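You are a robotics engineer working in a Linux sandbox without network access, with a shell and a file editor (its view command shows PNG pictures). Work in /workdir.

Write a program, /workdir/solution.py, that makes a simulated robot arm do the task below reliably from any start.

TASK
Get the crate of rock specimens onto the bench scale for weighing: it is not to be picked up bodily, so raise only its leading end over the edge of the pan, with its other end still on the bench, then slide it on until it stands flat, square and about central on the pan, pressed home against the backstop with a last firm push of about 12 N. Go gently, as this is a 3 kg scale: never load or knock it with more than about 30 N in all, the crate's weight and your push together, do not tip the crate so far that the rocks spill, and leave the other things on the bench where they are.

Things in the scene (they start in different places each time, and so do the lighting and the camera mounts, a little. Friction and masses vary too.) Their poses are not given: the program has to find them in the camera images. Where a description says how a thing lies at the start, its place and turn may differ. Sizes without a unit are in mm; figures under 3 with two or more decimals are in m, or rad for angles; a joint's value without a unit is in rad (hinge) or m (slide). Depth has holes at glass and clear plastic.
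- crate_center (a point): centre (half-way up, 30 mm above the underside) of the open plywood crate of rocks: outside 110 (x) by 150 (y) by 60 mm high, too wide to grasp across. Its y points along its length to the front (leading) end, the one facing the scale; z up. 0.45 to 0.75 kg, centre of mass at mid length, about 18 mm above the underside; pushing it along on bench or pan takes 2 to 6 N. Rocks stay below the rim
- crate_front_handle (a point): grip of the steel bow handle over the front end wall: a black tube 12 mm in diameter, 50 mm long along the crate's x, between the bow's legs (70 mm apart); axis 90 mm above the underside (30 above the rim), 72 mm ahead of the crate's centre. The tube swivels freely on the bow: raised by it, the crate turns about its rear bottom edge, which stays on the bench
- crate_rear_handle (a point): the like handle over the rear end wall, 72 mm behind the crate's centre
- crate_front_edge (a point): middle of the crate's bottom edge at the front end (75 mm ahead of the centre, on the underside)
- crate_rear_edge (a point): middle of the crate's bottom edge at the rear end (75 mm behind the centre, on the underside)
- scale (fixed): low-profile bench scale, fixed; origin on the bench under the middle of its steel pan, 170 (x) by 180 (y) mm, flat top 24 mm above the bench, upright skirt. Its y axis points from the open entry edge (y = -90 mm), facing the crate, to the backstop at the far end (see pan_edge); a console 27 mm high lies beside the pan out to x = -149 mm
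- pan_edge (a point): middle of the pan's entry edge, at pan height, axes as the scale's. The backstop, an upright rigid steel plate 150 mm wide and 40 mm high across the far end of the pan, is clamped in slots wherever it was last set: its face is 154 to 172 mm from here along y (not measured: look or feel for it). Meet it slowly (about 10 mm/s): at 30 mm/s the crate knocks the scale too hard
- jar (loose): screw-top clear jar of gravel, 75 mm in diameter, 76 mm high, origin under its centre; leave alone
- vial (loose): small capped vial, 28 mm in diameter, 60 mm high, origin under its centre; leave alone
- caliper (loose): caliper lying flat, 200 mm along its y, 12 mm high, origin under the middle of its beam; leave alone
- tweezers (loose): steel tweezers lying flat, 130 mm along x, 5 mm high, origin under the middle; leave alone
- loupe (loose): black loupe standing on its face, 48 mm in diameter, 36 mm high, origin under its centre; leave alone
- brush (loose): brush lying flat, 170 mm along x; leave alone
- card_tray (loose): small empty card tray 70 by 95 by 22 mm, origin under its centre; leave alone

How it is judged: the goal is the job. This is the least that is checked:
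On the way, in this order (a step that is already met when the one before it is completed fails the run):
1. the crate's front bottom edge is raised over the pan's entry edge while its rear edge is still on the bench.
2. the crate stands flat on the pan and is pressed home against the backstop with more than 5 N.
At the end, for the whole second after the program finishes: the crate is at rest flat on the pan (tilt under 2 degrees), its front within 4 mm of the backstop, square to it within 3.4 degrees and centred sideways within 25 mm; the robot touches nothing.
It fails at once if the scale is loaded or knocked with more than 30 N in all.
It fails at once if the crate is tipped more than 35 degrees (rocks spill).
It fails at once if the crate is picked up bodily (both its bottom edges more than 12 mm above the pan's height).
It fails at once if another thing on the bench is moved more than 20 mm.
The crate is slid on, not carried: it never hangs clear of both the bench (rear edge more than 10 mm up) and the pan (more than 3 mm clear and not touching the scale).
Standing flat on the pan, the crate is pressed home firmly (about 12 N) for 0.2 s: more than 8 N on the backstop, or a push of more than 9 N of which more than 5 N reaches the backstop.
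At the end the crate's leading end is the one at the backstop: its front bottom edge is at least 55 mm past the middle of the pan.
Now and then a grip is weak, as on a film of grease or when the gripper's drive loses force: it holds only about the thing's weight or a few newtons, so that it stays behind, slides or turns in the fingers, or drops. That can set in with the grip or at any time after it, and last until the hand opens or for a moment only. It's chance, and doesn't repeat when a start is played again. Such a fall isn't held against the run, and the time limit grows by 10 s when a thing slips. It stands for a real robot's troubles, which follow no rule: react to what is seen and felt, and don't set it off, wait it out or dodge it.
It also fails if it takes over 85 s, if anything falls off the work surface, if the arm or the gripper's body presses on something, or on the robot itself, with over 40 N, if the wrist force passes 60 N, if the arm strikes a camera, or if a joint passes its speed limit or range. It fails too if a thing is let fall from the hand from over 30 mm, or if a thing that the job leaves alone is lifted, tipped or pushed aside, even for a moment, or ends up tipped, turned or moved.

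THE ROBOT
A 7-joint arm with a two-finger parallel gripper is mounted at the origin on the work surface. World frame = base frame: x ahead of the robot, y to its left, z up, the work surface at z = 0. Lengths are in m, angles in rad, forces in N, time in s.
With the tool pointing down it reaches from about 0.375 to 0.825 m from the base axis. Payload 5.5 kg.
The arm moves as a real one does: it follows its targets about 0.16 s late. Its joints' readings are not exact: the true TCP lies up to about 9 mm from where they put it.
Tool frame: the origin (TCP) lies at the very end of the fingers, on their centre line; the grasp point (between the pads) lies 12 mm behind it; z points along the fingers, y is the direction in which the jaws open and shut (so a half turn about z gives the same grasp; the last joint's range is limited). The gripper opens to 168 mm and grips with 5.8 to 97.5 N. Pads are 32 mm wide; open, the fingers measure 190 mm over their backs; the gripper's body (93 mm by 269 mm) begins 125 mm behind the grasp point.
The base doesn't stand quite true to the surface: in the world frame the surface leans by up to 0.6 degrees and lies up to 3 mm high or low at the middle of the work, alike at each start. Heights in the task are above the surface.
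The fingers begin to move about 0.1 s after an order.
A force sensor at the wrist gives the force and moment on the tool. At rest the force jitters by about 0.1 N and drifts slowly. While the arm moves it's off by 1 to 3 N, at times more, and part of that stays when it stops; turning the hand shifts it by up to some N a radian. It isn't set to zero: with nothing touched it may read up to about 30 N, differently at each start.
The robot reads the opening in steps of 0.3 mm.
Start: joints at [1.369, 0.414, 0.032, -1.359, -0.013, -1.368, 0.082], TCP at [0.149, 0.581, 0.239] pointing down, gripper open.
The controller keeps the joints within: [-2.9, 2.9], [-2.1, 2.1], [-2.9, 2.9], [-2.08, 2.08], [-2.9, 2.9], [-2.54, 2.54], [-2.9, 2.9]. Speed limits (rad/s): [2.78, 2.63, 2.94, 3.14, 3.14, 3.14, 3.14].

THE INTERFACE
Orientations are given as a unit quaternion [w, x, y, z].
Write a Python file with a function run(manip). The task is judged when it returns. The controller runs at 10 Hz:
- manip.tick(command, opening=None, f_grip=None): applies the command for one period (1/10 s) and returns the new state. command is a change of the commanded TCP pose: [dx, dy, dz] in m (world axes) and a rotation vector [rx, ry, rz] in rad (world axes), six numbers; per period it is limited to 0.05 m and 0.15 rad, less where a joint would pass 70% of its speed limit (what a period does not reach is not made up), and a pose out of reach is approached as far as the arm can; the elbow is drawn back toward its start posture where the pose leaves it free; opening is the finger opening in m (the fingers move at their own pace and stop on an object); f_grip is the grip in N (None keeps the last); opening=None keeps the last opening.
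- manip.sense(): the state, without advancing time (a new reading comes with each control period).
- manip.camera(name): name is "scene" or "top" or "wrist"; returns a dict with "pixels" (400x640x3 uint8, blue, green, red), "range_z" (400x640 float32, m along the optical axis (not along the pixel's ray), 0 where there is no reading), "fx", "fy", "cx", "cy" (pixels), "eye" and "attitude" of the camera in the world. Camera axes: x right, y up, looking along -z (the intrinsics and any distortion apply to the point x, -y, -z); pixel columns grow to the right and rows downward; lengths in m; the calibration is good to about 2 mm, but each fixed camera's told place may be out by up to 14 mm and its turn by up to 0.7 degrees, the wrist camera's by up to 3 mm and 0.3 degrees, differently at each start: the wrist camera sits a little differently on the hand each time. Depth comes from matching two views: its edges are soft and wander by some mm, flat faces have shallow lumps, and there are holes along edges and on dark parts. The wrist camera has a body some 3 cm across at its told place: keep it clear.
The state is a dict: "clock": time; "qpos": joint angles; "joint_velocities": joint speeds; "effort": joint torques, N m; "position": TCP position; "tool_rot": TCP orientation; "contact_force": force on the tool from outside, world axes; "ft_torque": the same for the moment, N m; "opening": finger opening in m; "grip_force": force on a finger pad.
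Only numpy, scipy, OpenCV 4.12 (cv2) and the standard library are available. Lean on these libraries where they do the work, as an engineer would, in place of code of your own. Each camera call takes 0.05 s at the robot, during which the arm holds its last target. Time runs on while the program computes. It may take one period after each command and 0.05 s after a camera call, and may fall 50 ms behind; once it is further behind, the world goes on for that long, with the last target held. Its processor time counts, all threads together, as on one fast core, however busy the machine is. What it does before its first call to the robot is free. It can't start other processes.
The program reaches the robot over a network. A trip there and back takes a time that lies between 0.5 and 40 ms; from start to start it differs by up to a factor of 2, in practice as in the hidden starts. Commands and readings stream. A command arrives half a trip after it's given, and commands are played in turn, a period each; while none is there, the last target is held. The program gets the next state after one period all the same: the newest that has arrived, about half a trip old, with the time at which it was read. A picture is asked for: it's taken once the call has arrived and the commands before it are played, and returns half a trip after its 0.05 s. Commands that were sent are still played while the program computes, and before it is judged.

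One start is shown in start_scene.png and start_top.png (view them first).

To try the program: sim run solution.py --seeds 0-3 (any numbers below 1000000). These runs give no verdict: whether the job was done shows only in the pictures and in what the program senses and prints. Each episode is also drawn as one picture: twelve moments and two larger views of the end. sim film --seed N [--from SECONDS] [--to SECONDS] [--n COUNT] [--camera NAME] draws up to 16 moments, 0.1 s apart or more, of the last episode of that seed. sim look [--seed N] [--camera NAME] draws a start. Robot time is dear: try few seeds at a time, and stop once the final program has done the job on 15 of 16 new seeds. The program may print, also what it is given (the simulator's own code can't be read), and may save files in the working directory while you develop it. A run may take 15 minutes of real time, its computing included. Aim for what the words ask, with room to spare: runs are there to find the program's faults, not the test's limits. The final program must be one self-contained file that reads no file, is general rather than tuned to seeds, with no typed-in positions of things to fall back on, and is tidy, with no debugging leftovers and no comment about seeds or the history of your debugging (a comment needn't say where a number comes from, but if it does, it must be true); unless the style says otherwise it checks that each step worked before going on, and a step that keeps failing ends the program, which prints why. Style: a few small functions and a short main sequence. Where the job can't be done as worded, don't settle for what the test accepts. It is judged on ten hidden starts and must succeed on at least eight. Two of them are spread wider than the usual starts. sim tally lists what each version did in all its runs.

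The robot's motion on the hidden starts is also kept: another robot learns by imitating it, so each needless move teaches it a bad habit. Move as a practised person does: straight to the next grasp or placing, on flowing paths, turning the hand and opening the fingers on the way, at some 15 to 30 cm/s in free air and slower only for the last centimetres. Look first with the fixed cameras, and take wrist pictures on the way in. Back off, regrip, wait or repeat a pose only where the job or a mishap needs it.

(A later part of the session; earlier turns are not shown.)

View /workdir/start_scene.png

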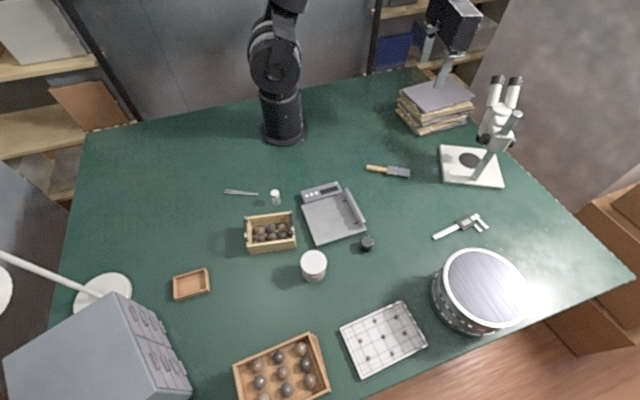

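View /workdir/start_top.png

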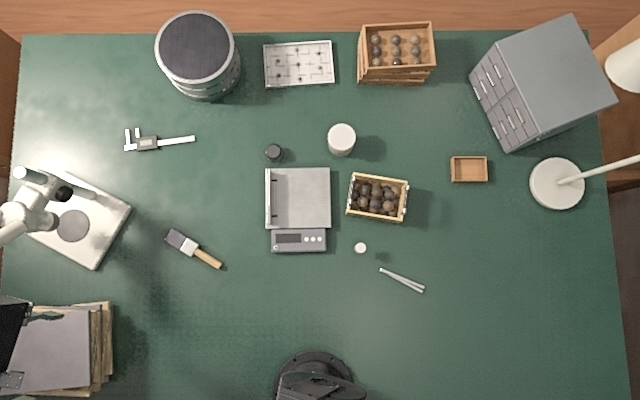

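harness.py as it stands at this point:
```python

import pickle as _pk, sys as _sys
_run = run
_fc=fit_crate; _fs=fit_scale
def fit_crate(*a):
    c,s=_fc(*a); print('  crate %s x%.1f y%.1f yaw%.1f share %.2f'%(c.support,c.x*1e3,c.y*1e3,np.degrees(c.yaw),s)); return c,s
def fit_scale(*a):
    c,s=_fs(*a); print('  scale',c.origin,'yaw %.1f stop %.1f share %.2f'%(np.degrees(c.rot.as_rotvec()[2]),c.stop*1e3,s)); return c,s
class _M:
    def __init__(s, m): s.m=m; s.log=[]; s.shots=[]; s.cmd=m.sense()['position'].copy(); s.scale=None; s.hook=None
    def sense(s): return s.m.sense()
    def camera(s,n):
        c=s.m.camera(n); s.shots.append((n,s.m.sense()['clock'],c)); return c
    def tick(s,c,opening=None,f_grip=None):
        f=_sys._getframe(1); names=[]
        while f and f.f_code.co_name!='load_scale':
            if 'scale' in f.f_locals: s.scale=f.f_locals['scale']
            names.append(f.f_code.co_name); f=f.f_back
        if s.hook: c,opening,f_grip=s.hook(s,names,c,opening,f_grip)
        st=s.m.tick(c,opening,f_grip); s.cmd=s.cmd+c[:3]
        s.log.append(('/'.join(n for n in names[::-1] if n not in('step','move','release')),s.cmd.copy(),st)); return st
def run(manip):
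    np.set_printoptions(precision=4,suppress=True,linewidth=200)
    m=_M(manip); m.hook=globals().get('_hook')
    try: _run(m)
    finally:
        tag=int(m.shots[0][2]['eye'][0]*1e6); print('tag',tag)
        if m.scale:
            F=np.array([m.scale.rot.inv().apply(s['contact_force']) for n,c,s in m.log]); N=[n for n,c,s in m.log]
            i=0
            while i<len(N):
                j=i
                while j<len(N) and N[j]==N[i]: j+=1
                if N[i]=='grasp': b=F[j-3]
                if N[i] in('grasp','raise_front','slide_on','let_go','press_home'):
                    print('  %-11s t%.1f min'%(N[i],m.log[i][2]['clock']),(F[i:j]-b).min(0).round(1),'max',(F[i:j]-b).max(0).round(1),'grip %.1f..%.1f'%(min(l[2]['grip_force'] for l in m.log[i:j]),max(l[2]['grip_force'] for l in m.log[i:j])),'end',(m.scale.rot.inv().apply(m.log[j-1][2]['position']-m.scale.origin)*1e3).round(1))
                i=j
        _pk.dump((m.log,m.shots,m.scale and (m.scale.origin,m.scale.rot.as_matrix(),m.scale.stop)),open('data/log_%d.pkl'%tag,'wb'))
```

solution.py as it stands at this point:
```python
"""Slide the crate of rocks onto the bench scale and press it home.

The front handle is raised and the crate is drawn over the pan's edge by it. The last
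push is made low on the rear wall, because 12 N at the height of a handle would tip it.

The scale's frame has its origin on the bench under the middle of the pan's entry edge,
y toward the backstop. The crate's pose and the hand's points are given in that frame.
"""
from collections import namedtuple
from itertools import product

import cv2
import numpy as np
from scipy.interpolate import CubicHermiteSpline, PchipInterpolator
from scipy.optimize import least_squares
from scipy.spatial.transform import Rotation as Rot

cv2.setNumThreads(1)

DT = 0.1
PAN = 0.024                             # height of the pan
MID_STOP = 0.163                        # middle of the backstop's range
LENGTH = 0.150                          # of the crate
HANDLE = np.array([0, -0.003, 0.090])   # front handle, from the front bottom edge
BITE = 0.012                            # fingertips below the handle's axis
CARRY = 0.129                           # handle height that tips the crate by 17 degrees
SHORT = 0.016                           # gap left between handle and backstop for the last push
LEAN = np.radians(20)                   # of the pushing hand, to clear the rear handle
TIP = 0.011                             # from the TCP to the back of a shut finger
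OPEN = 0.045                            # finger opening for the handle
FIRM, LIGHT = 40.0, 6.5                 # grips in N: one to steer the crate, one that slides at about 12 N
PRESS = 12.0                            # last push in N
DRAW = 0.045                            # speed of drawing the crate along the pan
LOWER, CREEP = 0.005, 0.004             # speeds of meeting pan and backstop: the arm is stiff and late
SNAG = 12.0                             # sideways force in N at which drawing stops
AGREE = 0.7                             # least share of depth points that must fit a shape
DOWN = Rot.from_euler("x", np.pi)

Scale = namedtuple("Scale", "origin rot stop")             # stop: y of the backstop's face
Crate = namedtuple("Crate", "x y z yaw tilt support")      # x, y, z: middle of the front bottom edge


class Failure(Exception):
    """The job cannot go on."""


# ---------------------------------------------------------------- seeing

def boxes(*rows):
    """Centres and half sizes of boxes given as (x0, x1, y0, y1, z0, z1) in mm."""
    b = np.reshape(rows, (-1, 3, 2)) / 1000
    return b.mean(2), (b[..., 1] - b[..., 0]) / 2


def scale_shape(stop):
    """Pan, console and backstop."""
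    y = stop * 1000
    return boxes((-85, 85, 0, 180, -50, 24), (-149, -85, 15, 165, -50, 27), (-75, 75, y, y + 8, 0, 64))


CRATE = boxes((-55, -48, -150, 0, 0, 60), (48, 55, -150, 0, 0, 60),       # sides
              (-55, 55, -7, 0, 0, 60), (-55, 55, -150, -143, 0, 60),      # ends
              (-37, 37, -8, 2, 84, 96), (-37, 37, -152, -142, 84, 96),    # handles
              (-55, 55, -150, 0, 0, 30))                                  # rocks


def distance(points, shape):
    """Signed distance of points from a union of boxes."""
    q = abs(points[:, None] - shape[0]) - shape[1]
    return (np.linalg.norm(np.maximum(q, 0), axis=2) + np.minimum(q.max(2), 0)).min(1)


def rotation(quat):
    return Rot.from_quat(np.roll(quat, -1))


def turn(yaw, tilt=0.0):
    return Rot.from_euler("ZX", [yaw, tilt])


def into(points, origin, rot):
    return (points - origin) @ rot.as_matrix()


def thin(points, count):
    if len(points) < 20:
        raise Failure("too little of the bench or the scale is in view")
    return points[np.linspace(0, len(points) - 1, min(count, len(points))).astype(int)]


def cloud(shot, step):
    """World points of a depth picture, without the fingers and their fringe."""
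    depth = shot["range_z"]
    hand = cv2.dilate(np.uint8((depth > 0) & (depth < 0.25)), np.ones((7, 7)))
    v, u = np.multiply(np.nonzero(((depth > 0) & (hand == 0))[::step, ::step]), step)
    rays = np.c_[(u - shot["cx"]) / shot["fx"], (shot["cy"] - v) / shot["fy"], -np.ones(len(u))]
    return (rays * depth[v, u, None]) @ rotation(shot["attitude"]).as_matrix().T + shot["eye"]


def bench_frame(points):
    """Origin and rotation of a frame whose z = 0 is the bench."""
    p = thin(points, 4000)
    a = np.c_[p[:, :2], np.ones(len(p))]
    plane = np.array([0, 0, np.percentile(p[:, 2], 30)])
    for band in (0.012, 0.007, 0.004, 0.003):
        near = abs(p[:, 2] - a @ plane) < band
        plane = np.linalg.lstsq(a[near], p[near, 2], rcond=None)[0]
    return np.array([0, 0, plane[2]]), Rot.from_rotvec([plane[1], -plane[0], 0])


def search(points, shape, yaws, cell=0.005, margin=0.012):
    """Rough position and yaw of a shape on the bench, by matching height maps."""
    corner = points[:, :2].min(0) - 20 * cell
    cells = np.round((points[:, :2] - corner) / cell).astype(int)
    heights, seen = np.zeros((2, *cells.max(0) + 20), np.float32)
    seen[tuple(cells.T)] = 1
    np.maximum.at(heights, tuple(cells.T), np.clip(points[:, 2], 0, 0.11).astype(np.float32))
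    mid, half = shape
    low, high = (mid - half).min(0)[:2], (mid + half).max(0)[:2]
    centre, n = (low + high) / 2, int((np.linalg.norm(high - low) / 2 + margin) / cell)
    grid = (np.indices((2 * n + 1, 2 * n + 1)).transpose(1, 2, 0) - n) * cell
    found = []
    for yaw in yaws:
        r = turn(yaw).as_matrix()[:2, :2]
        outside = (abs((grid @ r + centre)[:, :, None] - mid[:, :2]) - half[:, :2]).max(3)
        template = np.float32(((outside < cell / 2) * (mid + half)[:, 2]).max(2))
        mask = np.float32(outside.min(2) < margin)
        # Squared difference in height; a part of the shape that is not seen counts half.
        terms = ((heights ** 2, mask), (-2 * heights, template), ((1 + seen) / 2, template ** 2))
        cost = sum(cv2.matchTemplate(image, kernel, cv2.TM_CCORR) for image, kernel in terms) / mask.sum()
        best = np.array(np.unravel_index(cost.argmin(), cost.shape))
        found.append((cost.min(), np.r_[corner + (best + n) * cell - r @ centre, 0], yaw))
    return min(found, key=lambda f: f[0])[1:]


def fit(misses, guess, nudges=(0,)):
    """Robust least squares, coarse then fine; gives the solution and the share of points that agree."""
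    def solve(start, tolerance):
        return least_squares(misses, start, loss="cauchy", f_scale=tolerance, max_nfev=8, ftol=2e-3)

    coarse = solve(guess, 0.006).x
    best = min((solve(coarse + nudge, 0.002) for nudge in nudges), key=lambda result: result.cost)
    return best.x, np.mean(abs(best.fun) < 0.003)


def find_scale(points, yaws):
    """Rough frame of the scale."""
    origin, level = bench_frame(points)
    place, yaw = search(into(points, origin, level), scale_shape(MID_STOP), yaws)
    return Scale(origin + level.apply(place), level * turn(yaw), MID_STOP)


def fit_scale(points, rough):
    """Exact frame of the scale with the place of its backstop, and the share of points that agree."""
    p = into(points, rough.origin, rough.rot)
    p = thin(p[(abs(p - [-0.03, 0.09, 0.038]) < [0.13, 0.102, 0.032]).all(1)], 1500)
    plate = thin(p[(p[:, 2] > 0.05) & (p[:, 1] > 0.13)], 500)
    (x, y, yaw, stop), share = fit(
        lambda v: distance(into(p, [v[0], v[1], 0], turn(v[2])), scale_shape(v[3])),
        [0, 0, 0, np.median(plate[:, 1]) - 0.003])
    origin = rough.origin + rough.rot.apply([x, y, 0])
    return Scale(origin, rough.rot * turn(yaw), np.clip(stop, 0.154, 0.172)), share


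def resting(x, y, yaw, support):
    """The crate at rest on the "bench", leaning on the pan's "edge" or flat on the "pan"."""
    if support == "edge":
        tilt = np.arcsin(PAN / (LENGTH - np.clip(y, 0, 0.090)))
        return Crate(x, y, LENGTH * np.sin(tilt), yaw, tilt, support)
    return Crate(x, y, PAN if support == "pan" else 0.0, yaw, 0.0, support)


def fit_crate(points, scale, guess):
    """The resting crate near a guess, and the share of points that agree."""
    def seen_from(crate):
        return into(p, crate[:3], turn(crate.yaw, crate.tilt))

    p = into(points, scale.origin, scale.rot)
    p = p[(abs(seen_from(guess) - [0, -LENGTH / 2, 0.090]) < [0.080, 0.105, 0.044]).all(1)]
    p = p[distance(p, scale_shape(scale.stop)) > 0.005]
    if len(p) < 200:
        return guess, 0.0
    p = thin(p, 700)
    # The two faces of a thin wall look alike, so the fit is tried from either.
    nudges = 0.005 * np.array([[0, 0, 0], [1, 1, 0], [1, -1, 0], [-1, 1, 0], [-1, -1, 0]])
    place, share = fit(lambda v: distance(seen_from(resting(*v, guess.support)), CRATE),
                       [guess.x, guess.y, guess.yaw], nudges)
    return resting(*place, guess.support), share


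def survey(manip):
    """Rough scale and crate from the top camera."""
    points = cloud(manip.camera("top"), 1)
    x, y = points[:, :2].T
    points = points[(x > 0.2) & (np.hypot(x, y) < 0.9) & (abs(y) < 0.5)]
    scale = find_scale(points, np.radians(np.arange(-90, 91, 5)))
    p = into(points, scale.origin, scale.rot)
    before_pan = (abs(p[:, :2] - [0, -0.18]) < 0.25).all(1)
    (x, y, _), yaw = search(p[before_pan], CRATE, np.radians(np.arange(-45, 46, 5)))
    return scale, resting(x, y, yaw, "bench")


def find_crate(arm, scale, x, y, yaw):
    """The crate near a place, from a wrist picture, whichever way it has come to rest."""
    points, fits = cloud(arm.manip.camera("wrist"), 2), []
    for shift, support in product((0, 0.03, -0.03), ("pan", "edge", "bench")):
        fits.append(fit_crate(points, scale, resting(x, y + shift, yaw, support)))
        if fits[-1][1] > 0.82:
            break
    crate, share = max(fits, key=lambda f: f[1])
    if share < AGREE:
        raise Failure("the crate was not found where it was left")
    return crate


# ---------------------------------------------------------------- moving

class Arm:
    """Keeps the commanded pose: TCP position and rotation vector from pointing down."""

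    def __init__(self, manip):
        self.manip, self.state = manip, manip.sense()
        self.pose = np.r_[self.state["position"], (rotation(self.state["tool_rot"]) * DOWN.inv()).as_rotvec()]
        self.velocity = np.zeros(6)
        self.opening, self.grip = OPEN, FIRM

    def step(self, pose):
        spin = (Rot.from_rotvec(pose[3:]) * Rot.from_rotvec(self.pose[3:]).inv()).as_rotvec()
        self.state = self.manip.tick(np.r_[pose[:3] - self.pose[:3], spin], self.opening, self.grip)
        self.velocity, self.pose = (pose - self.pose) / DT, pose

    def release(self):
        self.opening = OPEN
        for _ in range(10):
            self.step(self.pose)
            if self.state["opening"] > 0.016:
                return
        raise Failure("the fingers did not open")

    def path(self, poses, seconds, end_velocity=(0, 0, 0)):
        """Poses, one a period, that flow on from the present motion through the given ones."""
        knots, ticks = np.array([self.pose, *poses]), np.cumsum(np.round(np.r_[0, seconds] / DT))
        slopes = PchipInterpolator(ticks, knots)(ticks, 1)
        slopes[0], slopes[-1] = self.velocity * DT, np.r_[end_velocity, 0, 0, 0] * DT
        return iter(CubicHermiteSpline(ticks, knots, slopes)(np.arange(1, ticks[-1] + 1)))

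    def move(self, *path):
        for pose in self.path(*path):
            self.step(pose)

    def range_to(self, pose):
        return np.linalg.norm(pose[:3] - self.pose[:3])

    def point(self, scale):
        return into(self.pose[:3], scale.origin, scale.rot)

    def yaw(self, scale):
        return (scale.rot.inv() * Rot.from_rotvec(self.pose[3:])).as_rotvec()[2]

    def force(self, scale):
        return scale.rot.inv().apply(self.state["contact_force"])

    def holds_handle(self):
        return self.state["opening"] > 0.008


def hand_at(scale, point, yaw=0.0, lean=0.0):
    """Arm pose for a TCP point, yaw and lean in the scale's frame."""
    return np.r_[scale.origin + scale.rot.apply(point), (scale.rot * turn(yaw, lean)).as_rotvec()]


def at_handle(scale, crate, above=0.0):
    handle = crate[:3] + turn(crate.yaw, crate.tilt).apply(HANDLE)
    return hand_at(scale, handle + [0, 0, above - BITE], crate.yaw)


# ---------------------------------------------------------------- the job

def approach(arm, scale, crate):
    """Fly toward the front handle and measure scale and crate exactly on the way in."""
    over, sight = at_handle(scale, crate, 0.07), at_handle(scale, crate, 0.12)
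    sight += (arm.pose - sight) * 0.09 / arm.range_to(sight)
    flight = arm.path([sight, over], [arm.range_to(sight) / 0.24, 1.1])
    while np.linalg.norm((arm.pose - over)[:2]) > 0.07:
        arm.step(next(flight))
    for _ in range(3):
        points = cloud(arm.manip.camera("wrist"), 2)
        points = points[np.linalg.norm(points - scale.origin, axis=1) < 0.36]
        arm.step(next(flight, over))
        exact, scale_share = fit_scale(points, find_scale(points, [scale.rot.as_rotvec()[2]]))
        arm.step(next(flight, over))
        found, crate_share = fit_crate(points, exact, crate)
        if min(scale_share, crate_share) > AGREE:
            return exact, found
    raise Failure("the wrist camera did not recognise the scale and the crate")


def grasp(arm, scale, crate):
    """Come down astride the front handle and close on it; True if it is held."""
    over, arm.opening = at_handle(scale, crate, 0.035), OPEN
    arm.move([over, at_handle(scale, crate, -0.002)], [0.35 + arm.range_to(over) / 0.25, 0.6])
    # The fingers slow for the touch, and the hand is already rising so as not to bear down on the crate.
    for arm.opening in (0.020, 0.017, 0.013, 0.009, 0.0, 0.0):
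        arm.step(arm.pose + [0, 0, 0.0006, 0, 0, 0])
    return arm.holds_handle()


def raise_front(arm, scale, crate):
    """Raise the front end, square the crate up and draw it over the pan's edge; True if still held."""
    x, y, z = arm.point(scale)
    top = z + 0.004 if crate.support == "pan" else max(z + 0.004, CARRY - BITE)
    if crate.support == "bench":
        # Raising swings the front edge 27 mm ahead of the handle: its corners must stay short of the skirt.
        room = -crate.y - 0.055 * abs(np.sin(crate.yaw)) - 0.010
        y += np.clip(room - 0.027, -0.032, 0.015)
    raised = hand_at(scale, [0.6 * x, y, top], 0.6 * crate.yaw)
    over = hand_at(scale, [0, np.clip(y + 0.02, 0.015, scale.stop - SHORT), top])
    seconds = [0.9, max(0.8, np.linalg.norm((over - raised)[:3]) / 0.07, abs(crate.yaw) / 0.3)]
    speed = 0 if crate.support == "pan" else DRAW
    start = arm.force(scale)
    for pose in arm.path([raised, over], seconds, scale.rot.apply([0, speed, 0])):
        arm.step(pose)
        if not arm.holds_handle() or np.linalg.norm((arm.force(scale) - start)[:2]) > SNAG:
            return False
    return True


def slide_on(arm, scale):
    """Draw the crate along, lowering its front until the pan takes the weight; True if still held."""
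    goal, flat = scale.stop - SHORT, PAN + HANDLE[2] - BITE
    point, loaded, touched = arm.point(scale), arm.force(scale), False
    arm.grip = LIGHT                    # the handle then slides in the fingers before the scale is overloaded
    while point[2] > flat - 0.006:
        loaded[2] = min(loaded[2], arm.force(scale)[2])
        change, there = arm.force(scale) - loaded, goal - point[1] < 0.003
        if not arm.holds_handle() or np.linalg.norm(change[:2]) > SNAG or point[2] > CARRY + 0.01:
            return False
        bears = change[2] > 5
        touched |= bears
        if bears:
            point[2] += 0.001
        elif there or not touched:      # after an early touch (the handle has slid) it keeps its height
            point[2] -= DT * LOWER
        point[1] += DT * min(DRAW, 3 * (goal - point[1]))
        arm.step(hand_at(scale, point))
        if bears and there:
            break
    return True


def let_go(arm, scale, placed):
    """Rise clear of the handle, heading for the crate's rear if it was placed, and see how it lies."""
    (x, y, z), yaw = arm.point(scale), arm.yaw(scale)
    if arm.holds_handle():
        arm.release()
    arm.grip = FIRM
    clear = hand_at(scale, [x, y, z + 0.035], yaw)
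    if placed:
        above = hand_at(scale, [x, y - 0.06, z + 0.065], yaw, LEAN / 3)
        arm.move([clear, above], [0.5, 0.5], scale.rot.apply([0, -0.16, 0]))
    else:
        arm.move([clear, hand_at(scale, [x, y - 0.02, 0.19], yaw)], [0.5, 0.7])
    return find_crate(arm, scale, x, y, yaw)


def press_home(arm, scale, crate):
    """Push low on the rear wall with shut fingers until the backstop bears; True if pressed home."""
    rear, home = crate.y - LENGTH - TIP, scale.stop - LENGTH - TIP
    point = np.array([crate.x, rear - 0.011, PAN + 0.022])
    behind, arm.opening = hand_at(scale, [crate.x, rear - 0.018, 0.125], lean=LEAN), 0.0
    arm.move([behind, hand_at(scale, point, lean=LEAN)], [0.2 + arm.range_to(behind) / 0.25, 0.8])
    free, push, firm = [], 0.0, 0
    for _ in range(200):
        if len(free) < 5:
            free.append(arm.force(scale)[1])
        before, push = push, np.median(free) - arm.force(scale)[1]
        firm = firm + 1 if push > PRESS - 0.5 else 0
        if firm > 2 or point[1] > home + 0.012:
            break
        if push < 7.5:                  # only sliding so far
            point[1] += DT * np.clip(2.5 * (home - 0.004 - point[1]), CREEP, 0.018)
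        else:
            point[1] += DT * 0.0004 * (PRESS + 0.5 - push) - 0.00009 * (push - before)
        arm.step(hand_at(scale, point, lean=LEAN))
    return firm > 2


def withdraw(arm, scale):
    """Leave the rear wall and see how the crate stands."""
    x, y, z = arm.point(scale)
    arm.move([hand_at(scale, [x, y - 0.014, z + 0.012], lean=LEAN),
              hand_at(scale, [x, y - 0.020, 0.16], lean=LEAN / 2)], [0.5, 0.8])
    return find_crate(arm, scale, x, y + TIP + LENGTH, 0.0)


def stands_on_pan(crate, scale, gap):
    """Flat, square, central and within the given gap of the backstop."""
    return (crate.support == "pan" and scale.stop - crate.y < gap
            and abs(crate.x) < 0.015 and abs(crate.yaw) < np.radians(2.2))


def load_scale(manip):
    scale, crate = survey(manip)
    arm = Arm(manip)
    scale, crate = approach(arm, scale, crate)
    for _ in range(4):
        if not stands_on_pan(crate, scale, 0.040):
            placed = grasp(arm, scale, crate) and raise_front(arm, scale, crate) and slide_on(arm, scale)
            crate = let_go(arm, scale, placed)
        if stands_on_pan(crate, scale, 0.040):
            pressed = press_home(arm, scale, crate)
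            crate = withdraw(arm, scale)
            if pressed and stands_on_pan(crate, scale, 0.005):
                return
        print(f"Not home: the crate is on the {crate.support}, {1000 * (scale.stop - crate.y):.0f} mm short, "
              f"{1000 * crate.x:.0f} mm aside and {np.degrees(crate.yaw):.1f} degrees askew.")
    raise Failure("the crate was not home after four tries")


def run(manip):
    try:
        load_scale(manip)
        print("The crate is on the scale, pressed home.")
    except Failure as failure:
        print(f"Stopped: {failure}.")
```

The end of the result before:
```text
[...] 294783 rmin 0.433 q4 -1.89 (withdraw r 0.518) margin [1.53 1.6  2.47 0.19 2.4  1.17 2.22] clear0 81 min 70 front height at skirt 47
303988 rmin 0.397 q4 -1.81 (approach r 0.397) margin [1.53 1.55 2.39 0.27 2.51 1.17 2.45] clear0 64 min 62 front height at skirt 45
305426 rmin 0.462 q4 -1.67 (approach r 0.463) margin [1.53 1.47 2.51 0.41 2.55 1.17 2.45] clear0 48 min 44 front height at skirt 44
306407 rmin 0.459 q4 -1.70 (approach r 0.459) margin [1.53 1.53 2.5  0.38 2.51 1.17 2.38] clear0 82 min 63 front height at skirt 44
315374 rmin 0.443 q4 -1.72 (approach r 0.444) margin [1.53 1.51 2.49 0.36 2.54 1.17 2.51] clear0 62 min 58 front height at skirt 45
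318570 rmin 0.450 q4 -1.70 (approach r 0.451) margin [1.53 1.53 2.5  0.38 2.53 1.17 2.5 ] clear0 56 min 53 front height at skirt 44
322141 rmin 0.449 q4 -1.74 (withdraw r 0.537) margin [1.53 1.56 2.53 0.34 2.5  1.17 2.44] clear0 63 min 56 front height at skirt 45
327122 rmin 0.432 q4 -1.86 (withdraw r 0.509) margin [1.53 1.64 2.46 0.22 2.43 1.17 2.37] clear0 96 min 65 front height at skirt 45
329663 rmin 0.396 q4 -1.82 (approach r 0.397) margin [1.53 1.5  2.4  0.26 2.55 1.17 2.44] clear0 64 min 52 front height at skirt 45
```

```bash
cd /workdir; python3 - <<'E'
s=open('solution.py').read()
s=s.replace('''    flight = arm.path([sight, over], [arm.range_to(sight) / 0.24, 1.1])
''','''    halfway, seconds = (arm.pose + sight) / 2, arm.range_to(sight) / 2 / 0.28
    halfway[:2] *= max(1, 0.43 / np.linalg.norm(halfway[:2]))       # not too near the base
    flight = arm.path([halfway, sight, over], [seconds + 0.4, seconds + 0.1, 1.1])
''')
a=s.index('def load_scale')
s=s[:a]+'''def describe(crate, scale):
    return (f"on the {crate.support}, {1000 * (scale.stop - crate.y):.0f} mm from the backstop, "
            f"{1000 * crate.x:.0f} mm aside, {np.degrees(crate.yaw):.1f} degrees askew")


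def run(manip):
    try:
        scale, crate = survey(manip)
        arm = Arm(manip)
        scale, crate = approach(arm, scale, crate)
        for _ in range(4):
            if not stands_on_pan(crate, scale, 0.040):
                placed = grasp(arm, scale, crate) and raise_front(arm, scale, crate) and slide_on(arm, scale)
                crate = let_go(arm, scale, placed)
            if stands_on_pan(crate, scale, 0.040):
                pressed = press_home(arm, scale, crate)
                crate = withdraw(arm, scale)
                if pressed and stands_on_pan(crate, scale, 0.004):
                    print(f"Pressed home: the crate is {describe(crate, scale)}.")
                    return
            print(f"Not home yet: the crate is {describe(crate, scale)}.")
        raise Failure("the crate was not home after four tries")
    except Failure as failure:
        print(f"Stopped: {failure}.")
'''
open('solution.py','w').write(s)
E
sed -i "s/!='load_scale'/!='run'/" harness.py; cat solution.py; sim run solution.py --seeds 100-107 | grep -v drawn
```

```text
"""Slide the crate of rocks onto the bench scale and press it home.

The front handle is raised and the crate is drawn over the pan's edge by it. The last
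push is made low on the rear wall, because 12 N at the height of a handle would tip it.

The scale's frame has its origin on the bench under the middle of the pan's entry edge,
y toward the backstop. The crate's pose and the hand's points are given in that frame.
"""
from collections import namedtuple
from itertools import product

import cv2
import numpy as np
from scipy.interpolate import CubicHermiteSpline, PchipInterpolator
from scipy.optimize import least_squares
from scipy.spatial.transform import Rotation as Rot

cv2.setNumThreads(1)

DT = 0.1
PAN = 0.024                             # height of the pan
MID_STOP = 0.163                        # middle of the backstop's range
LENGTH = 0.150                          # of the crate
HANDLE = np.array([0, -0.003, 0.090])   # front handle, from the front bottom edge
BITE = 0.012                            # fingertips below the handle's axis
CARRY = 0.129                           # handle height that tips the crate by 17 degrees
SHORT = 0.016                           # gap left between handle and backstop for the last push
LEAN = np.radians(20)                   # of the pushing hand, to clear the rear handle
TIP = 0.011                             # from the TCP to the back of a shut finger
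OPEN = 0.045                            # finger opening for the handle
FIRM, LIGHT = 40.0, 6.5                 # grips in N: one to steer the crate, one that slides at about 12 N
PRESS = 12.0                            # last push in N
DRAW = 0.045                            # speed of drawing the crate along the pan
LOWER, CREEP = 0.005, 0.004             # speeds of meeting pan and backstop: the arm is stiff and late
SNAG = 12.0                             # sideways force in N at which drawing stops
AGREE = 0.7                             # least share of depth points that must fit a shape
DOWN = Rot.from_euler("x", np.pi)

Scale = namedtuple("Scale", "origin rot stop")             # stop: y of the backstop's face
Crate = namedtuple("Crate", "x y z yaw tilt support")      # x, y, z: middle of the front bottom edge


class Failure(Exception):
    """The job cannot go on."""


# ---------------------------------------------------------------- seeing

def boxes(*rows):
    """Centres and half sizes of boxes given as (x0, x1, y0, y1, z0, z1) in mm."""
    b = np.reshape(rows, (-1, 3, 2)) / 1000
    return b.mean(2), (b[..., 1] - b[..., 0]) / 2


def scale_shape(stop):
    """Pan, console and backstop."""
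    y = stop * 1000
    return boxes((-85, 85, 0, 180, -50, 24), (-149, -85, 15, 165, -50, 27), (-75, 75, y, y + 8, 0, 64))


CRATE = boxes((-55, -48, -150, 0, 0, 60), (48, 55, -150, 0, 0, 60),       # sides
              (-55, 55, -7, 0, 0, 60), (-55, 55, -150, -143, 0, 60),      # ends
              (-37, 37, -8, 2, 84, 96), (-37, 37, -152, -142, 84, 96),    # handles
              (-55, 55, -150, 0, 0, 30))                                  # rocks


def distance(points, shape):
    """Signed distance of points from a union of boxes."""
    q = abs(points[:, None] - shape[0]) - shape[1]
    return (np.linalg.norm(np.maximum(q, 0), axis=2) + np.minimum(q.max(2), 0)).min(1)


def rotation(quat):
    return Rot.from_quat(np.roll(quat, -1))


def turn(yaw, tilt=0.0):
    return Rot.from_euler("ZX", [yaw, tilt])


def into(points, origin, rot):
    return (points - origin) @ rot.as_matrix()


def thin(points, count):
    if len(points) < 20:
        raise Failure("too little of the bench or the scale is in view")
    return points[np.linspace(0, len(points) - 1, min(count, len(points))).astype(int)]


def cloud(shot, step):
    """World points of a depth picture, without the fingers and their fringe."""
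    depth = shot["range_z"]
    hand = cv2.dilate(np.uint8((depth > 0) & (depth < 0.25)), np.ones((7, 7)))
    v, u = np.multiply(np.nonzero(((depth > 0) & (hand == 0))[::step, ::step]), step)
    rays = np.c_[(u - shot["cx"]) / shot["fx"], (shot["cy"] - v) / shot["fy"], -np.ones(len(u))]
    return (rays * depth[v, u, None]) @ rotation(shot["attitude"]).as_matrix().T + shot["eye"]


def bench_frame(points):
    """Origin and rotation of a frame whose z = 0 is the bench."""
    p = thin(points, 4000)
    a = np.c_[p[:, :2], np.ones(len(p))]
    plane = np.array([0, 0, np.percentile(p[:, 2], 30)])
    for band in (0.012, 0.007, 0.004, 0.003):
        near = abs(p[:, 2] - a @ plane) < band
        plane = np.linalg.lstsq(a[near], p[near, 2], rcond=None)[0]
    return np.array([0, 0, plane[2]]), Rot.from_rotvec([plane[1], -plane[0], 0])


def search(points, shape, yaws, cell=0.005, margin=0.012):
    """Rough position and yaw of a shape on the bench, by matching height maps."""
    corner = points[:, :2].min(0) - 20 * cell
    cells = np.round((points[:, :2] - corner) / cell).astype(int)
    heights, seen = np.zeros((2, *cells.max(0) + 20), np.float32)
    seen[tuple(cells.T)] = 1
    np.maximum.at(heights, tuple(cells.T), np.clip(points[:, 2], 0, 0.11).astype(np.float32))
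    mid, half = shape
    low, high = (mid - half).min(0)[:2], (mid + half).max(0)[:2]
    centre, n = (low + high) / 2, int((np.linalg.norm(high - low) / 2 + margin) / cell)
    grid = (np.indices((2 * n + 1, 2 * n + 1)).transpose(1, 2, 0) - n) * cell
    found = []
    for yaw in yaws:
        r = turn(yaw).as_matrix()[:2, :2]
        outside = (abs((grid @ r + centre)[:, :, None] - mid[:, :2]) - half[:, :2]).max(3)
        template = np.float32(((outside < cell / 2) * (mid + half)[:, 2]).max(2))
        mask = np.float32(outside.min(2) < margin)
        # Squared difference in height; a part of the shape that is not seen counts half.
        terms = ((heights ** 2, mask), (-2 * heights, template), ((1 + seen) / 2, template ** 2))
        cost = sum(cv2.matchTemplate(image, kernel, cv2.TM_CCORR) for image, kernel in terms) / mask.sum()
        best = np.array(np.unravel_index(cost.argmin(), cost.shape))
        found.append((cost.min(), np.r_[corner + (best + n) * cell - r @ centre, 0], yaw))
    return min(found, key=lambda f: f[0])[1:]


def fit(misses, guess, nudges=(0,)):
    """Robust least squares, coarse then fine; gives the solution and the share of points that agree."""
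    def solve(start, tolerance):
        return least_squares(misses, start, loss="cauchy", f_scale=tolerance, max_nfev=8, ftol=2e-3)

    coarse = solve(guess, 0.006).x
    best = min((solve(coarse + nudge, 0.002) for nudge in nudges), key=lambda result: result.cost)
    return best.x, np.mean(abs(best.fun) < 0.003)


def find_scale(points, yaws):
    """Rough frame of the scale."""
    origin, level = bench_frame(points)
    place, yaw = search(into(points, origin, level), scale_shape(MID_STOP), yaws)
    return Scale(origin + level.apply(place), level * turn(yaw), MID_STOP)


def fit_scale(points, rough):
    """Exact frame of the scale with the place of its backstop, and the share of points that agree."""
    p = into(points, rough.origin, rough.rot)
    p = thin(p[(abs(p - [-0.03, 0.09, 0.038]) < [0.13, 0.102, 0.032]).all(1)], 1500)
    plate = thin(p[(p[:, 2] > 0.05) & (p[:, 1] > 0.13)], 500)
    (x, y, yaw, stop), share = fit(
        lambda v: distance(into(p, [v[0], v[1], 0], turn(v[2])), scale_shape(v[3])),
        [0, 0, 0, np.median(plate[:, 1]) - 0.003])
    origin = rough.origin + rough.rot.apply([x, y, 0])
    return Scale(origin, rough.rot * turn(yaw), np.clip(stop, 0.154, 0.172)), share


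def resting(x, y, yaw, support):
    """The crate at rest on the "bench", leaning on the pan's "edge" or flat on the "pan"."""
    if support == "edge":
        tilt = np.arcsin(PAN / (LENGTH - np.clip(y, 0, 0.090)))
        return Crate(x, y, LENGTH * np.sin(tilt), yaw, tilt, support)
    return Crate(x, y, PAN if support == "pan" else 0.0, yaw, 0.0, support)


def fit_crate(points, scale, guess):
    """The resting crate near a guess, and the share of points that agree."""
    def seen_from(crate):
        return into(p, crate[:3], turn(crate.yaw, crate.tilt))

    p = into(points, scale.origin, scale.rot)
    p = p[(abs(seen_from(guess) - [0, -LENGTH / 2, 0.090]) < [0.080, 0.105, 0.044]).all(1)]
    p = p[distance(p, scale_shape(scale.stop)) > 0.005]
    if len(p) < 200:
        return guess, 0.0
    p = thin(p, 700)
    # The two faces of a thin wall look alike, so the fit is tried from either.
    nudges = 0.005 * np.array([[0, 0, 0], [1, 1, 0], [1, -1, 0], [-1, 1, 0], [-1, -1, 0]])
    place, share = fit(lambda v: distance(seen_from(resting(*v, guess.support)), CRATE),
                       [guess.x, guess.y, guess.yaw], nudges)
    return resting(*place, guess.support), share


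def survey(manip):
    """Rough scale and crate from the top camera."""
    points = cloud(manip.camera("top"), 1)
    x, y = points[:, :2].T
    points = points[(x > 0.2) & (np.hypot(x, y) < 0.9) & (abs(y) < 0.5)]
    scale = find_scale(points, np.radians(np.arange(-90, 91, 5)))
    p = into(points, scale.origin, scale.rot)
    before_pan = (abs(p[:, :2] - [0, -0.18]) < 0.25).all(1)
    (x, y, _), yaw = search(p[before_pan], CRATE, np.radians(np.arange(-45, 46, 5)))
    return scale, resting(x, y, yaw, "bench")


def find_crate(arm, scale, x, y, yaw):
    """The crate near a place, from a wrist picture, whichever way it has come to rest."""
    points, fits = cloud(arm.manip.camera("wrist"), 2), []
    for shift, support in product((0, 0.03, -0.03), ("pan", "edge", "bench")):
        fits.append(fit_crate(points, scale, resting(x, y + shift, yaw, support)))
        if fits[-1][1] > 0.82:
            break
    crate, share = max(fits, key=lambda f: f[1])
    if share < AGREE:
        raise Failure("the crate was not found where it was left")
    return crate


# ---------------------------------------------------------------- moving

class Arm:
    """Keeps the commanded pose: TCP position and rotation vector from pointing down."""

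    def __init__(self, manip):
        self.manip, self.state = manip, manip.sense()
        self.pose = np.r_[self.state["position"], (rotation(self.state["tool_rot"]) * DOWN.inv()).as_rotvec()]
        self.velocity = np.zeros(6)
        self.opening, self.grip = OPEN, FIRM

    def step(self, pose):
        spin = (Rot.from_rotvec(pose[3:]) * Rot.from_rotvec(self.pose[3:]).inv()).as_rotvec()
        self.state = self.manip.tick(np.r_[pose[:3] - self.pose[:3], spin], self.opening, self.grip)
        self.velocity, self.pose = (pose - self.pose) / DT, pose

    def release(self):
        self.opening = OPEN
        for _ in range(10):
            self.step(self.pose)
            if self.state["opening"] > 0.016:
                return
        raise Failure("the fingers did not open")

    def path(self, poses, seconds, end_velocity=(0, 0, 0)):
        """Poses, one a period, that flow on from the present motion through the given ones."""
        knots, ticks = np.array([self.pose, *poses]), np.cumsum(np.round(np.r_[0, seconds] / DT))
        slopes = PchipInterpolator(ticks, knots)(ticks, 1)
        slopes[0], slopes[-1] = self.velocity * DT, np.r_[end_velocity, 0, 0, 0] * DT
        return iter(CubicHermiteSpline(ticks, knots, slopes)(np.arange(1, ticks[-1] + 1)))

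    def move(self, *path):
        for pose in self.path(*path):
            self.step(pose)

    def range_to(self, pose):
        return np.linalg.norm(pose[:3] - self.pose[:3])

    def point(self, scale):
        return into(self.pose[:3], scale.origin, scale.rot)

    def yaw(self, scale):
        return (scale.rot.inv() * Rot.from_rotvec(self.pose[3:])).as_rotvec()[2]

    def force(self, scale):
        return scale.rot.inv().apply(self.state["contact_force"])

    def holds_handle(self):
        return self.state["opening"] > 0.008


def hand_at(scale, point, yaw=0.0, lean=0.0):
    """Arm pose for a TCP point, yaw and lean in the scale's frame."""
    return np.r_[scale.origin + scale.rot.apply(point), (scale.rot * turn(yaw, lean)).as_rotvec()]


def at_handle(scale, crate, above=0.0):
    handle = crate[:3] + turn(crate.yaw, crate.tilt).apply(HANDLE)
    return hand_at(scale, handle + [0, 0, above - BITE], crate.yaw)


# ---------------------------------------------------------------- the job

def approach(arm, scale, crate):
    """Fly toward the front handle and measure scale and crate exactly on the way in."""
    over, sight = at_handle(scale, crate, 0.07), at_handle(scale, crate, 0.12)
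    sight += (arm.pose - sight) * 0.09 / arm.range_to(sight)
    halfway, seconds = (arm.pose + sight) / 2, arm.range_to(sight) / 2 / 0.28
    halfway[:2] *= max(1, 0.43 / np.linalg.norm(halfway[:2]))       # not too near the base
    flight = arm.path([halfway, sight, over], [seconds + 0.4, seconds + 0.1, 1.1])
    while np.linalg.norm((arm.pose - over)[:2]) > 0.07:
        arm.step(next(flight))
    for _ in range(3):
        points = cloud(arm.manip.camera("wrist"), 2)
        points = points[np.linalg.norm(points - scale.origin, axis=1) < 0.36]
        arm.step(next(flight, over))
        exact, scale_share = fit_scale(points, find_scale(points, [scale.rot.as_rotvec()[2]]))
        arm.step(next(flight, over))
        found, crate_share = fit_crate(points, exact, crate)
        if min(scale_share, crate_share) > AGREE:
            return exact, found
    raise Failure("the wrist camera did not recognise the scale and the crate")


def grasp(arm, scale, crate):
    """Come down astride the front handle and close on it; True if it is held."""
    over, arm.opening = at_handle(scale, crate, 0.035), OPEN
    arm.move([over, at_handle(scale, crate, -0.002)], [0.35 + arm.range_to(over) / 0.25, 0.6])
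    # The fingers slow for the touch, and the hand is already rising so as not to bear down on the crate.
    for arm.opening in (0.020, 0.017, 0.013, 0.009, 0.0, 0.0):
        arm.step(arm.pose + [0, 0, 0.0006, 0, 0, 0])
    return arm.holds_handle()


def raise_front(arm, scale, crate):
    """Raise the front end, square the crate up and draw it over the pan's edge; True if still held."""
    x, y, z = arm.point(scale)
    top = z + 0.004 if crate.support == "pan" else max(z + 0.004, CARRY - BITE)
    if crate.support == "bench":
        # Raising swings the front edge 27 mm ahead of the handle: its corners must stay short of the skirt.
        room = -crate.y - 0.055 * abs(np.sin(crate.yaw)) - 0.010
        y += np.clip(room - 0.027, -0.032, 0.015)
    raised = hand_at(scale, [0.6 * x, y, top], 0.6 * crate.yaw)
    over = hand_at(scale, [0, np.clip(y + 0.02, 0.015, scale.stop - SHORT), top])
    seconds = [0.9, max(0.8, np.linalg.norm((over - raised)[:3]) / 0.07, abs(crate.yaw) / 0.3)]
    speed = 0 if crate.support == "pan" else DRAW
    start = arm.force(scale)
    for pose in arm.path([raised, over], seconds, scale.rot.apply([0, speed, 0])):
        arm.step(pose)
        if not arm.holds_handle() or np.linalg.norm((arm.force(scale) - start)[:2]) > SNAG:
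            return False
    return True


def slide_on(arm, scale):
    """Draw the crate along, lowering its front until the pan takes the weight; True if still held."""
    goal, flat = scale.stop - SHORT, PAN + HANDLE[2] - BITE
    point, loaded, touched = arm.point(scale), arm.force(scale), False
    arm.grip = LIGHT                    # the handle then slides in the fingers before the scale is overloaded
    while point[2] > flat - 0.006:
        loaded[2] = min(loaded[2], arm.force(scale)[2])
        change, there = arm.force(scale) - loaded, goal - point[1] < 0.003
        if not arm.holds_handle() or np.linalg.norm(change[:2]) > SNAG or point[2] > CARRY + 0.01:
            return False
        bears = change[2] > 5
        touched |= bears
        if bears:
            point[2] += 0.001
        elif there or not touched:      # after an early touch (the handle has slid) it keeps its height
            point[2] -= DT * LOWER
        point[1] += DT * min(DRAW, 3 * (goal - point[1]))
        arm.step(hand_at(scale, point))
        if bears and there:
            break
    return True


def let_go(arm, scale, placed):
    """Rise clear of the handle, heading for the crate's rear if it was placed, and see how it lies."""
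    (x, y, z), yaw = arm.point(scale), arm.yaw(scale)
    if arm.holds_handle():
        arm.release()
    arm.grip = FIRM
    clear = hand_at(scale, [x, y, z + 0.035], yaw)
    if placed:
        above = hand_at(scale, [x, y - 0.06, z + 0.065], yaw, LEAN / 3)
        arm.move([clear, above], [0.5, 0.5], scale.rot.apply([0, -0.16, 0]))
    else:
        arm.move([clear, hand_at(scale, [x, y - 0.02, 0.19], yaw)], [0.5, 0.7])
    return find_crate(arm, scale, x, y, yaw)


def press_home(arm, scale, crate):
    """Push low on the rear wall with shut fingers until the backstop bears; True if pressed home."""
    rear, home = crate.y - LENGTH - TIP, scale.stop - LENGTH - TIP
    point = np.array([crate.x, rear - 0.011, PAN + 0.022])
    behind, arm.opening = hand_at(scale, [crate.x, rear - 0.018, 0.125], lean=LEAN), 0.0
    arm.move([behind, hand_at(scale, point, lean=LEAN)], [0.2 + arm.range_to(behind) / 0.25, 0.8])
    free, push, firm = [], 0.0, 0
    for _ in range(200):
        if len(free) < 5:
            free.append(arm.force(scale)[1])
        before, push = push, np.median(free) - arm.force(scale)[1]
        firm = firm + 1 if push > PRESS - 0.5 else 0
        if firm > 2 or point[1] > home + 0.012:
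            break
        if push < 7.5:                  # only sliding so far
            point[1] += DT * np.clip(2.5 * (home - 0.004 - point[1]), CREEP, 0.018)
        else:
            point[1] += DT * 0.0004 * (PRESS + 0.5 - push) - 0.00009 * (push - before)
        arm.step(hand_at(scale, point, lean=LEAN))
    return firm > 2


def withdraw(arm, scale):
    """Leave the rear wall and see how the crate stands."""
    x, y, z = arm.point(scale)
    arm.move([hand_at(scale, [x, y - 0.014, z + 0.012], lean=LEAN),
              hand_at(scale, [x, y - 0.020, 0.16], lean=LEAN / 2)], [0.5, 0.8])
    return find_crate(arm, scale, x, y + TIP + LENGTH, 0.0)


def stands_on_pan(crate, scale, gap):
    """Flat, square, central and within the given gap of the backstop."""
    return (crate.support == "pan" and scale.stop - crate.y < gap
            and abs(crate.x) < 0.015 and abs(crate.yaw) < np.radians(2.2))


def describe(crate, scale):
    return (f"on the {crate.support}, {1000 * (scale.stop - crate.y):.0f} mm from the backstop, "
            f"{1000 * crate.x:.0f} mm aside, {np.degrees(crate.yaw):.1f} degrees askew")


def run(manip):
    try:
        scale, crate = survey(manip)
        arm = Arm(manip)
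        scale, crate = approach(arm, scale, crate)
        for _ in range(4):
            if not stands_on_pan(crate, scale, 0.040):
                placed = grasp(arm, scale, crate) and raise_front(arm, scale, crate) and slide_on(arm, scale)
                crate = let_go(arm, scale, placed)
            if stands_on_pan(crate, scale, 0.040):
                pressed = press_home(arm, scale, crate)
                crate = withdraw(arm, scale)
                if pressed and stands_on_pan(crate, scale, 0.004):
                    print(f"Pressed home: the crate is {describe(crate, scale)}.")
                    return
            print(f"Not home yet: the crate is {describe(crate, scale)}.")
        raise Failure("the crate was not home after four tries")
    except Failure as failure:
        print(f"Stopped: {failure}.")
seed 100: ran (20.1 s, 0.09 s of it while the program computed)
  peaks (forces smoothed over 0.04 s; joint_speed as a share of its limit): {'wrist_N': 12.9, 'joint_speed': 0.31}
  printed:
    Pressed home: the crate is on the pan, -1 mm from the backstop, 2 mm aside, -0.0 degrees askew.
seed 101: ran (20.78 s, 0.08 s of it while the program computed)
  peaks (forces smoothed over 0.04 s; joint_speed as a share of its limit): {'wrist_N': 13.91, 'joint_speed': 0.27}
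  printed:
    Pressed home: the crate is on the pan, -0 mm from the backstop, -1 mm aside, 0.3 degrees askew.
seed 102: ran (19.8 s, 0.1 s of it while the program computed)
  peaks (forces smoothed over 0.04 s; joint_speed as a share of its limit): {'wrist_N': 16.33, 'joint_speed': 0.35}
  printed:
    Pressed home: the crate is on the pan, 0 mm from the backstop, 0 mm aside, -0.0 degrees askew.
seed 103: ran (22.2 s, 0.08 s of it while the program computed)
  peaks (forces smoothed over 0.04 s; joint_speed as a share of its limit): {'wrist_N': 12.51, 'joint_speed': 0.32}
  printed:
    Pressed home: the crate is on the pan, -0 mm from the backstop, 0 mm aside, 0.3 degrees askew.
seed 104: ran (19.42 s, 0.09 s of it while the program computed)
  peaks (forces smoothed over 0.04 s; joint_speed as a share of its limit): {'wrist_N': 14.52, 'joint_speed': 0.33}
  printed:
    Pressed home: the crate is on the pan, 1 mm from the backstop, 0 mm aside, 0.3 degrees askew.
seed 105: ran (21.6 s, 0.07 s of it while the program computed)
  peaks (forces smoothed over 0.04 s; joint_speed as a share of its limit): {'wrist_N': 13.08, 'joint_speed': 0.28}
  printed:
    Pressed home: the crate is on the pan, 0 mm from the backstop, -1 mm aside, -0.0 degrees askew.
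seed 106: ran (20.93 s, 0.11 s of it while the program computed)
  peaks (forces smoothed over 0.04 s; joint_speed as a share of its limit): {'wrist_N': 13.31, 'joint_speed': 0.27}
  printed:
    Pressed home: the crate is on the pan, 0 mm from the backstop, -0 mm aside, -0.1 degrees askew.
seed 107: ran (21.34 s, 0.11 s of it while the program computed)
  peaks (forces smoothed over 0.04 s; joint_speed as a share of its limit): {'wrist_N': 12.96, 'joint_speed': 0.3}
  printed:
    Pressed home: the crate is on the pan, -0 mm from the backstop, -0 mm aside, -0.3 degrees askew.
8 run
```

```bash
cd /workdir; sim run solution.py --seeds 108-115 | grep -v drawn; python3 - <<'E'
import glob,cv2,numpy as np,os
ims=[]
for s in range(100,116):
    f=max(glob.glob('pics/film_*_%d.png'%s),key=os.path.getmtime);im=cv2.imread(f)[675:1000,:600]
    im=cv2.resize(im,None,fx=.75,fy=.75);cv2.putText(im,str(s),(380,30),0,.8,(0,255,255),2);ims.append(im)
cv2.imwrite('a.png',np.vstack([np.hstack(ims[i:i+4]) for i in range(0,16,4)]))
E
sim tally
```

View /workdir/a.png

```text
seed 108: ran (20.97 s, 0.09 s of it while the program computed)
  peaks (forces smoothed over 0.04 s; joint_speed as a share of its limit): {'wrist_N': 12.2, 'joint_speed': 0.35}
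  printed:
    Pressed home: the crate is on the pan, -1 mm from the backstop, 2 mm aside, -0.1 degrees askew.
seed 109: ran (21.13 s, 0.08 s of it while the program computed)
  peaks (forces smoothed over 0.04 s; joint_speed as a share of its limit): {'wrist_N': 16.09, 'joint_speed': 0.36}
  printed:
    Pressed home: the crate is on the pan, 0 mm from the backstop, 0 mm aside, -0.2 degrees askew.
seed 110: ran (20.12 s, 0.08 s of it while the program computed)
  peaks (forces smoothed over 0.04 s; joint_speed as a share of its limit): {'wrist_N': 12.85, 'joint_speed': 0.28}
  printed:
    Pressed home: the crate is on the pan, 0 mm from the backstop, -1 mm aside, -0.0 degrees askew.
seed 111: ran (20.75 s, 0.11 s of it while the program computed)
  peaks (forces smoothed over 0.04 s; joint_speed as a share of its limit): {'wrist_N': 13.02, 'joint_speed': 0.34}
  printed:
    Pressed home: the crate is on the pan, 0 mm from the backstop, -0 mm aside, 0.1 degrees askew.
seed 112: ran (20.69 s, 0.07 s of it while the program computed)
  peaks (forces smoothed over 0.04 s; joint_speed as a share of its limit): {'wrist_N': 13.33, 'joint_speed': 0.31}
  printed:
    Pressed home: the crate is on the pan, 1 mm from the backstop, -1 mm aside, -0.0 degrees askew.
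seed 113: ran (20.63 s, 0.1 s of it while the program computed)
  peaks (forces smoothed over 0.04 s; joint_speed as a share of its limit): {'wrist_N': 12.87, 'joint_speed': 0.36}
  printed:
    Pressed home: the crate is on the pan, 1 mm from the backstop, -0 mm aside, 0.3 degrees askew.
seed 114: ran (20.52 s, 0.09 s of it while the program computed)
  peaks (forces smoothed over 0.04 s; joint_speed as a share of its limit): {'wrist_N': 13.63, 'joint_speed': 0.34}
  printed:
    Pressed home: the crate is on the pan, 1 mm from the backstop, -0 mm aside, -0.2 degrees askew.
seed 115: ran (21.14 s, 0.11 s of it while the program computed)
  peaks (forces smoothed over 0.04 s; joint_speed as a share of its limit): {'wrist_N': 13.0, 'joint_speed': 0.28}
  printed:
    Pressed home: the crate is on the pan, -1 mm from the backstop, -0 mm aside, -0.1 degrees askew.
8 run
version 1, cap.py: 6 runs, on seeds 0-5; peak wrist force 0 N, highest fall 0 mm, largest shift of a thing to be left alone 0 mm
version 2, cap2.py: 3 runs, on seeds 0-2; peak wrist force 3 N, highest fall 0 mm, largest shift of a thing to be left alone 0 mm
version 3, dev.py: 1 runs, on seeds 0; peak wrist force 0 N, highest fall 0 mm, largest shift of a thing to be left alone 0 mm
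version 4, dev.py: 1 runs, on seeds 0; peak wrist force 4 N, highest fall 0 mm, largest shift of a thing to be left alone 0 mm
version 5, dev.py: 1 runs, on seeds 0; peak wrist force 13 N, highest fall 0 mm, largest shift of a thing to be left alone 0 mm
version 6, dev.py: 4 runs, on seeds 1-4; peak wrist force 17 N, highest fall 0 mm, largest shift of a thing to be left alone 0 mm
version 7, dev.py: 4 runs, on seeds 0-3; peak wrist force 20 N, highest fall 4 mm, largest shift of a thing to be left alone 0 mm
version 8, dev.py: 4 runs, on seeds 0-3; peak wrist force 20 N, highest fall 2 mm, largest shift of a thing to be left alone 0 mm
version 9, exp.py: 3 runs, on seeds 1-3; peak wrist force 13 N, highest fall 0 mm, largest shift of a thing to be left alone 0 mm
version 10, dev.py: 6 runs, on seeds 10-15; peak wrist force 16 N, highest fall 0 mm, largest shift of a thing to be left alone 0 mm
version 11, solution.py as it stands: 16 runs, on seeds 100-115; peak wrist force 16 N, highest fall 0 mm, largest shift of a thing to be left alone 0 mm
```

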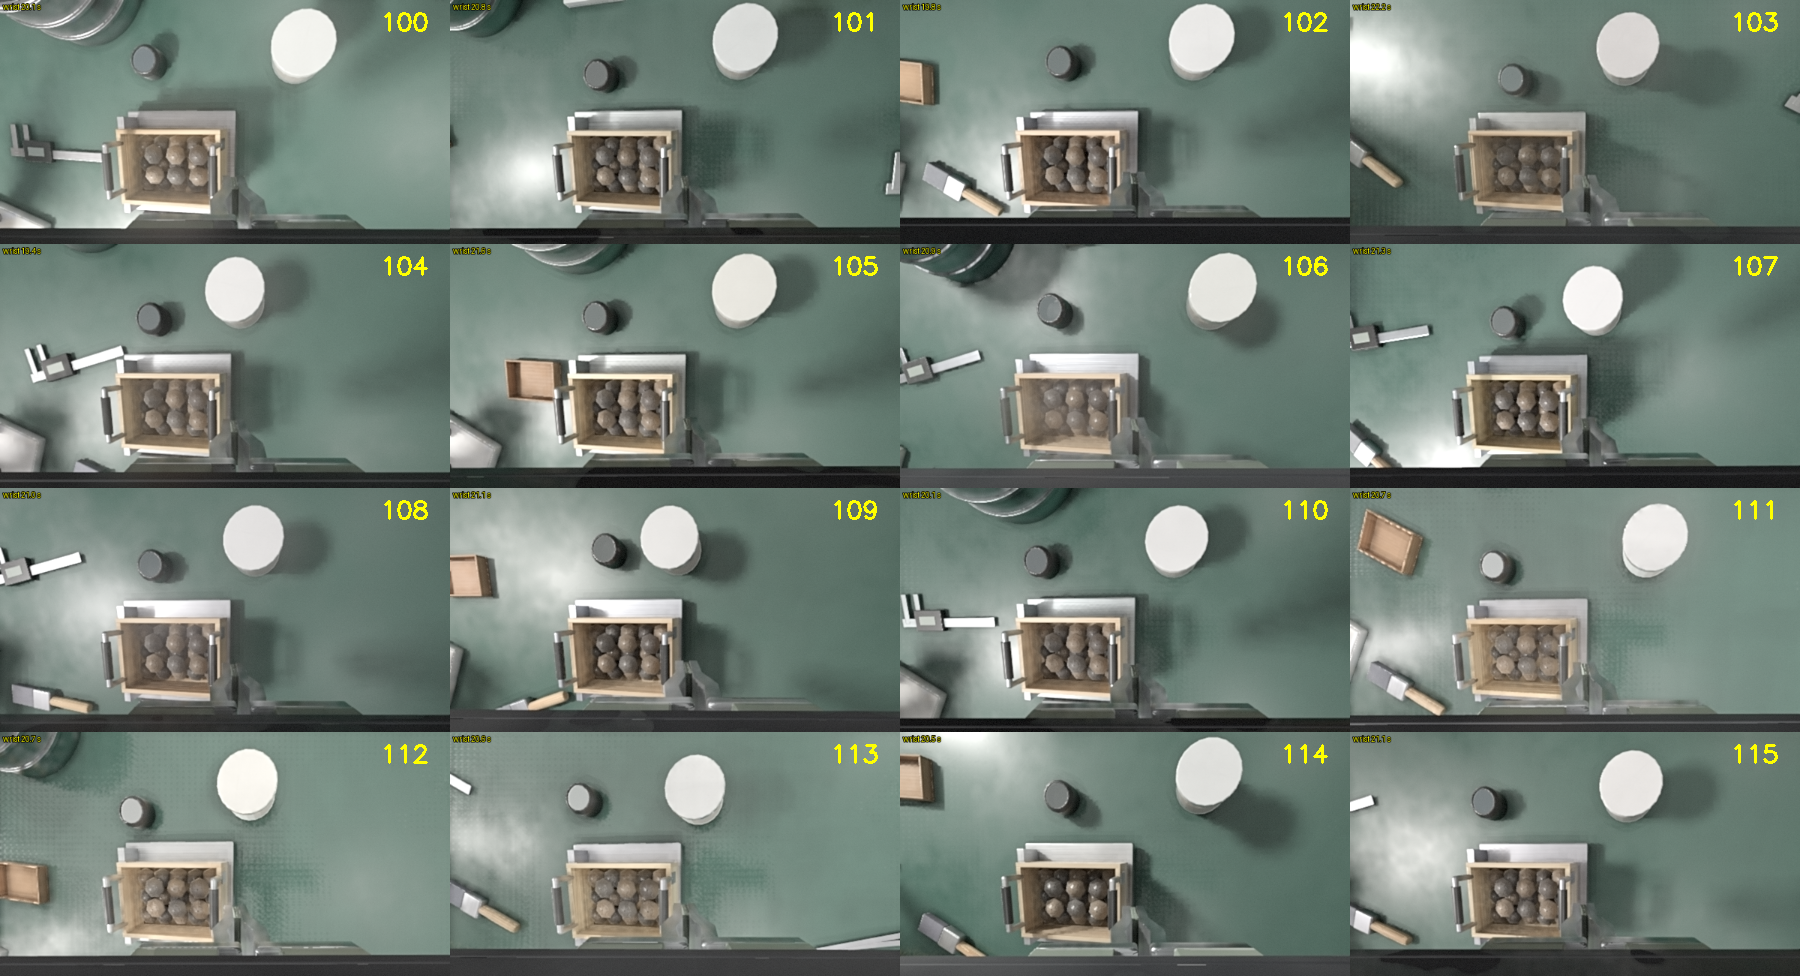

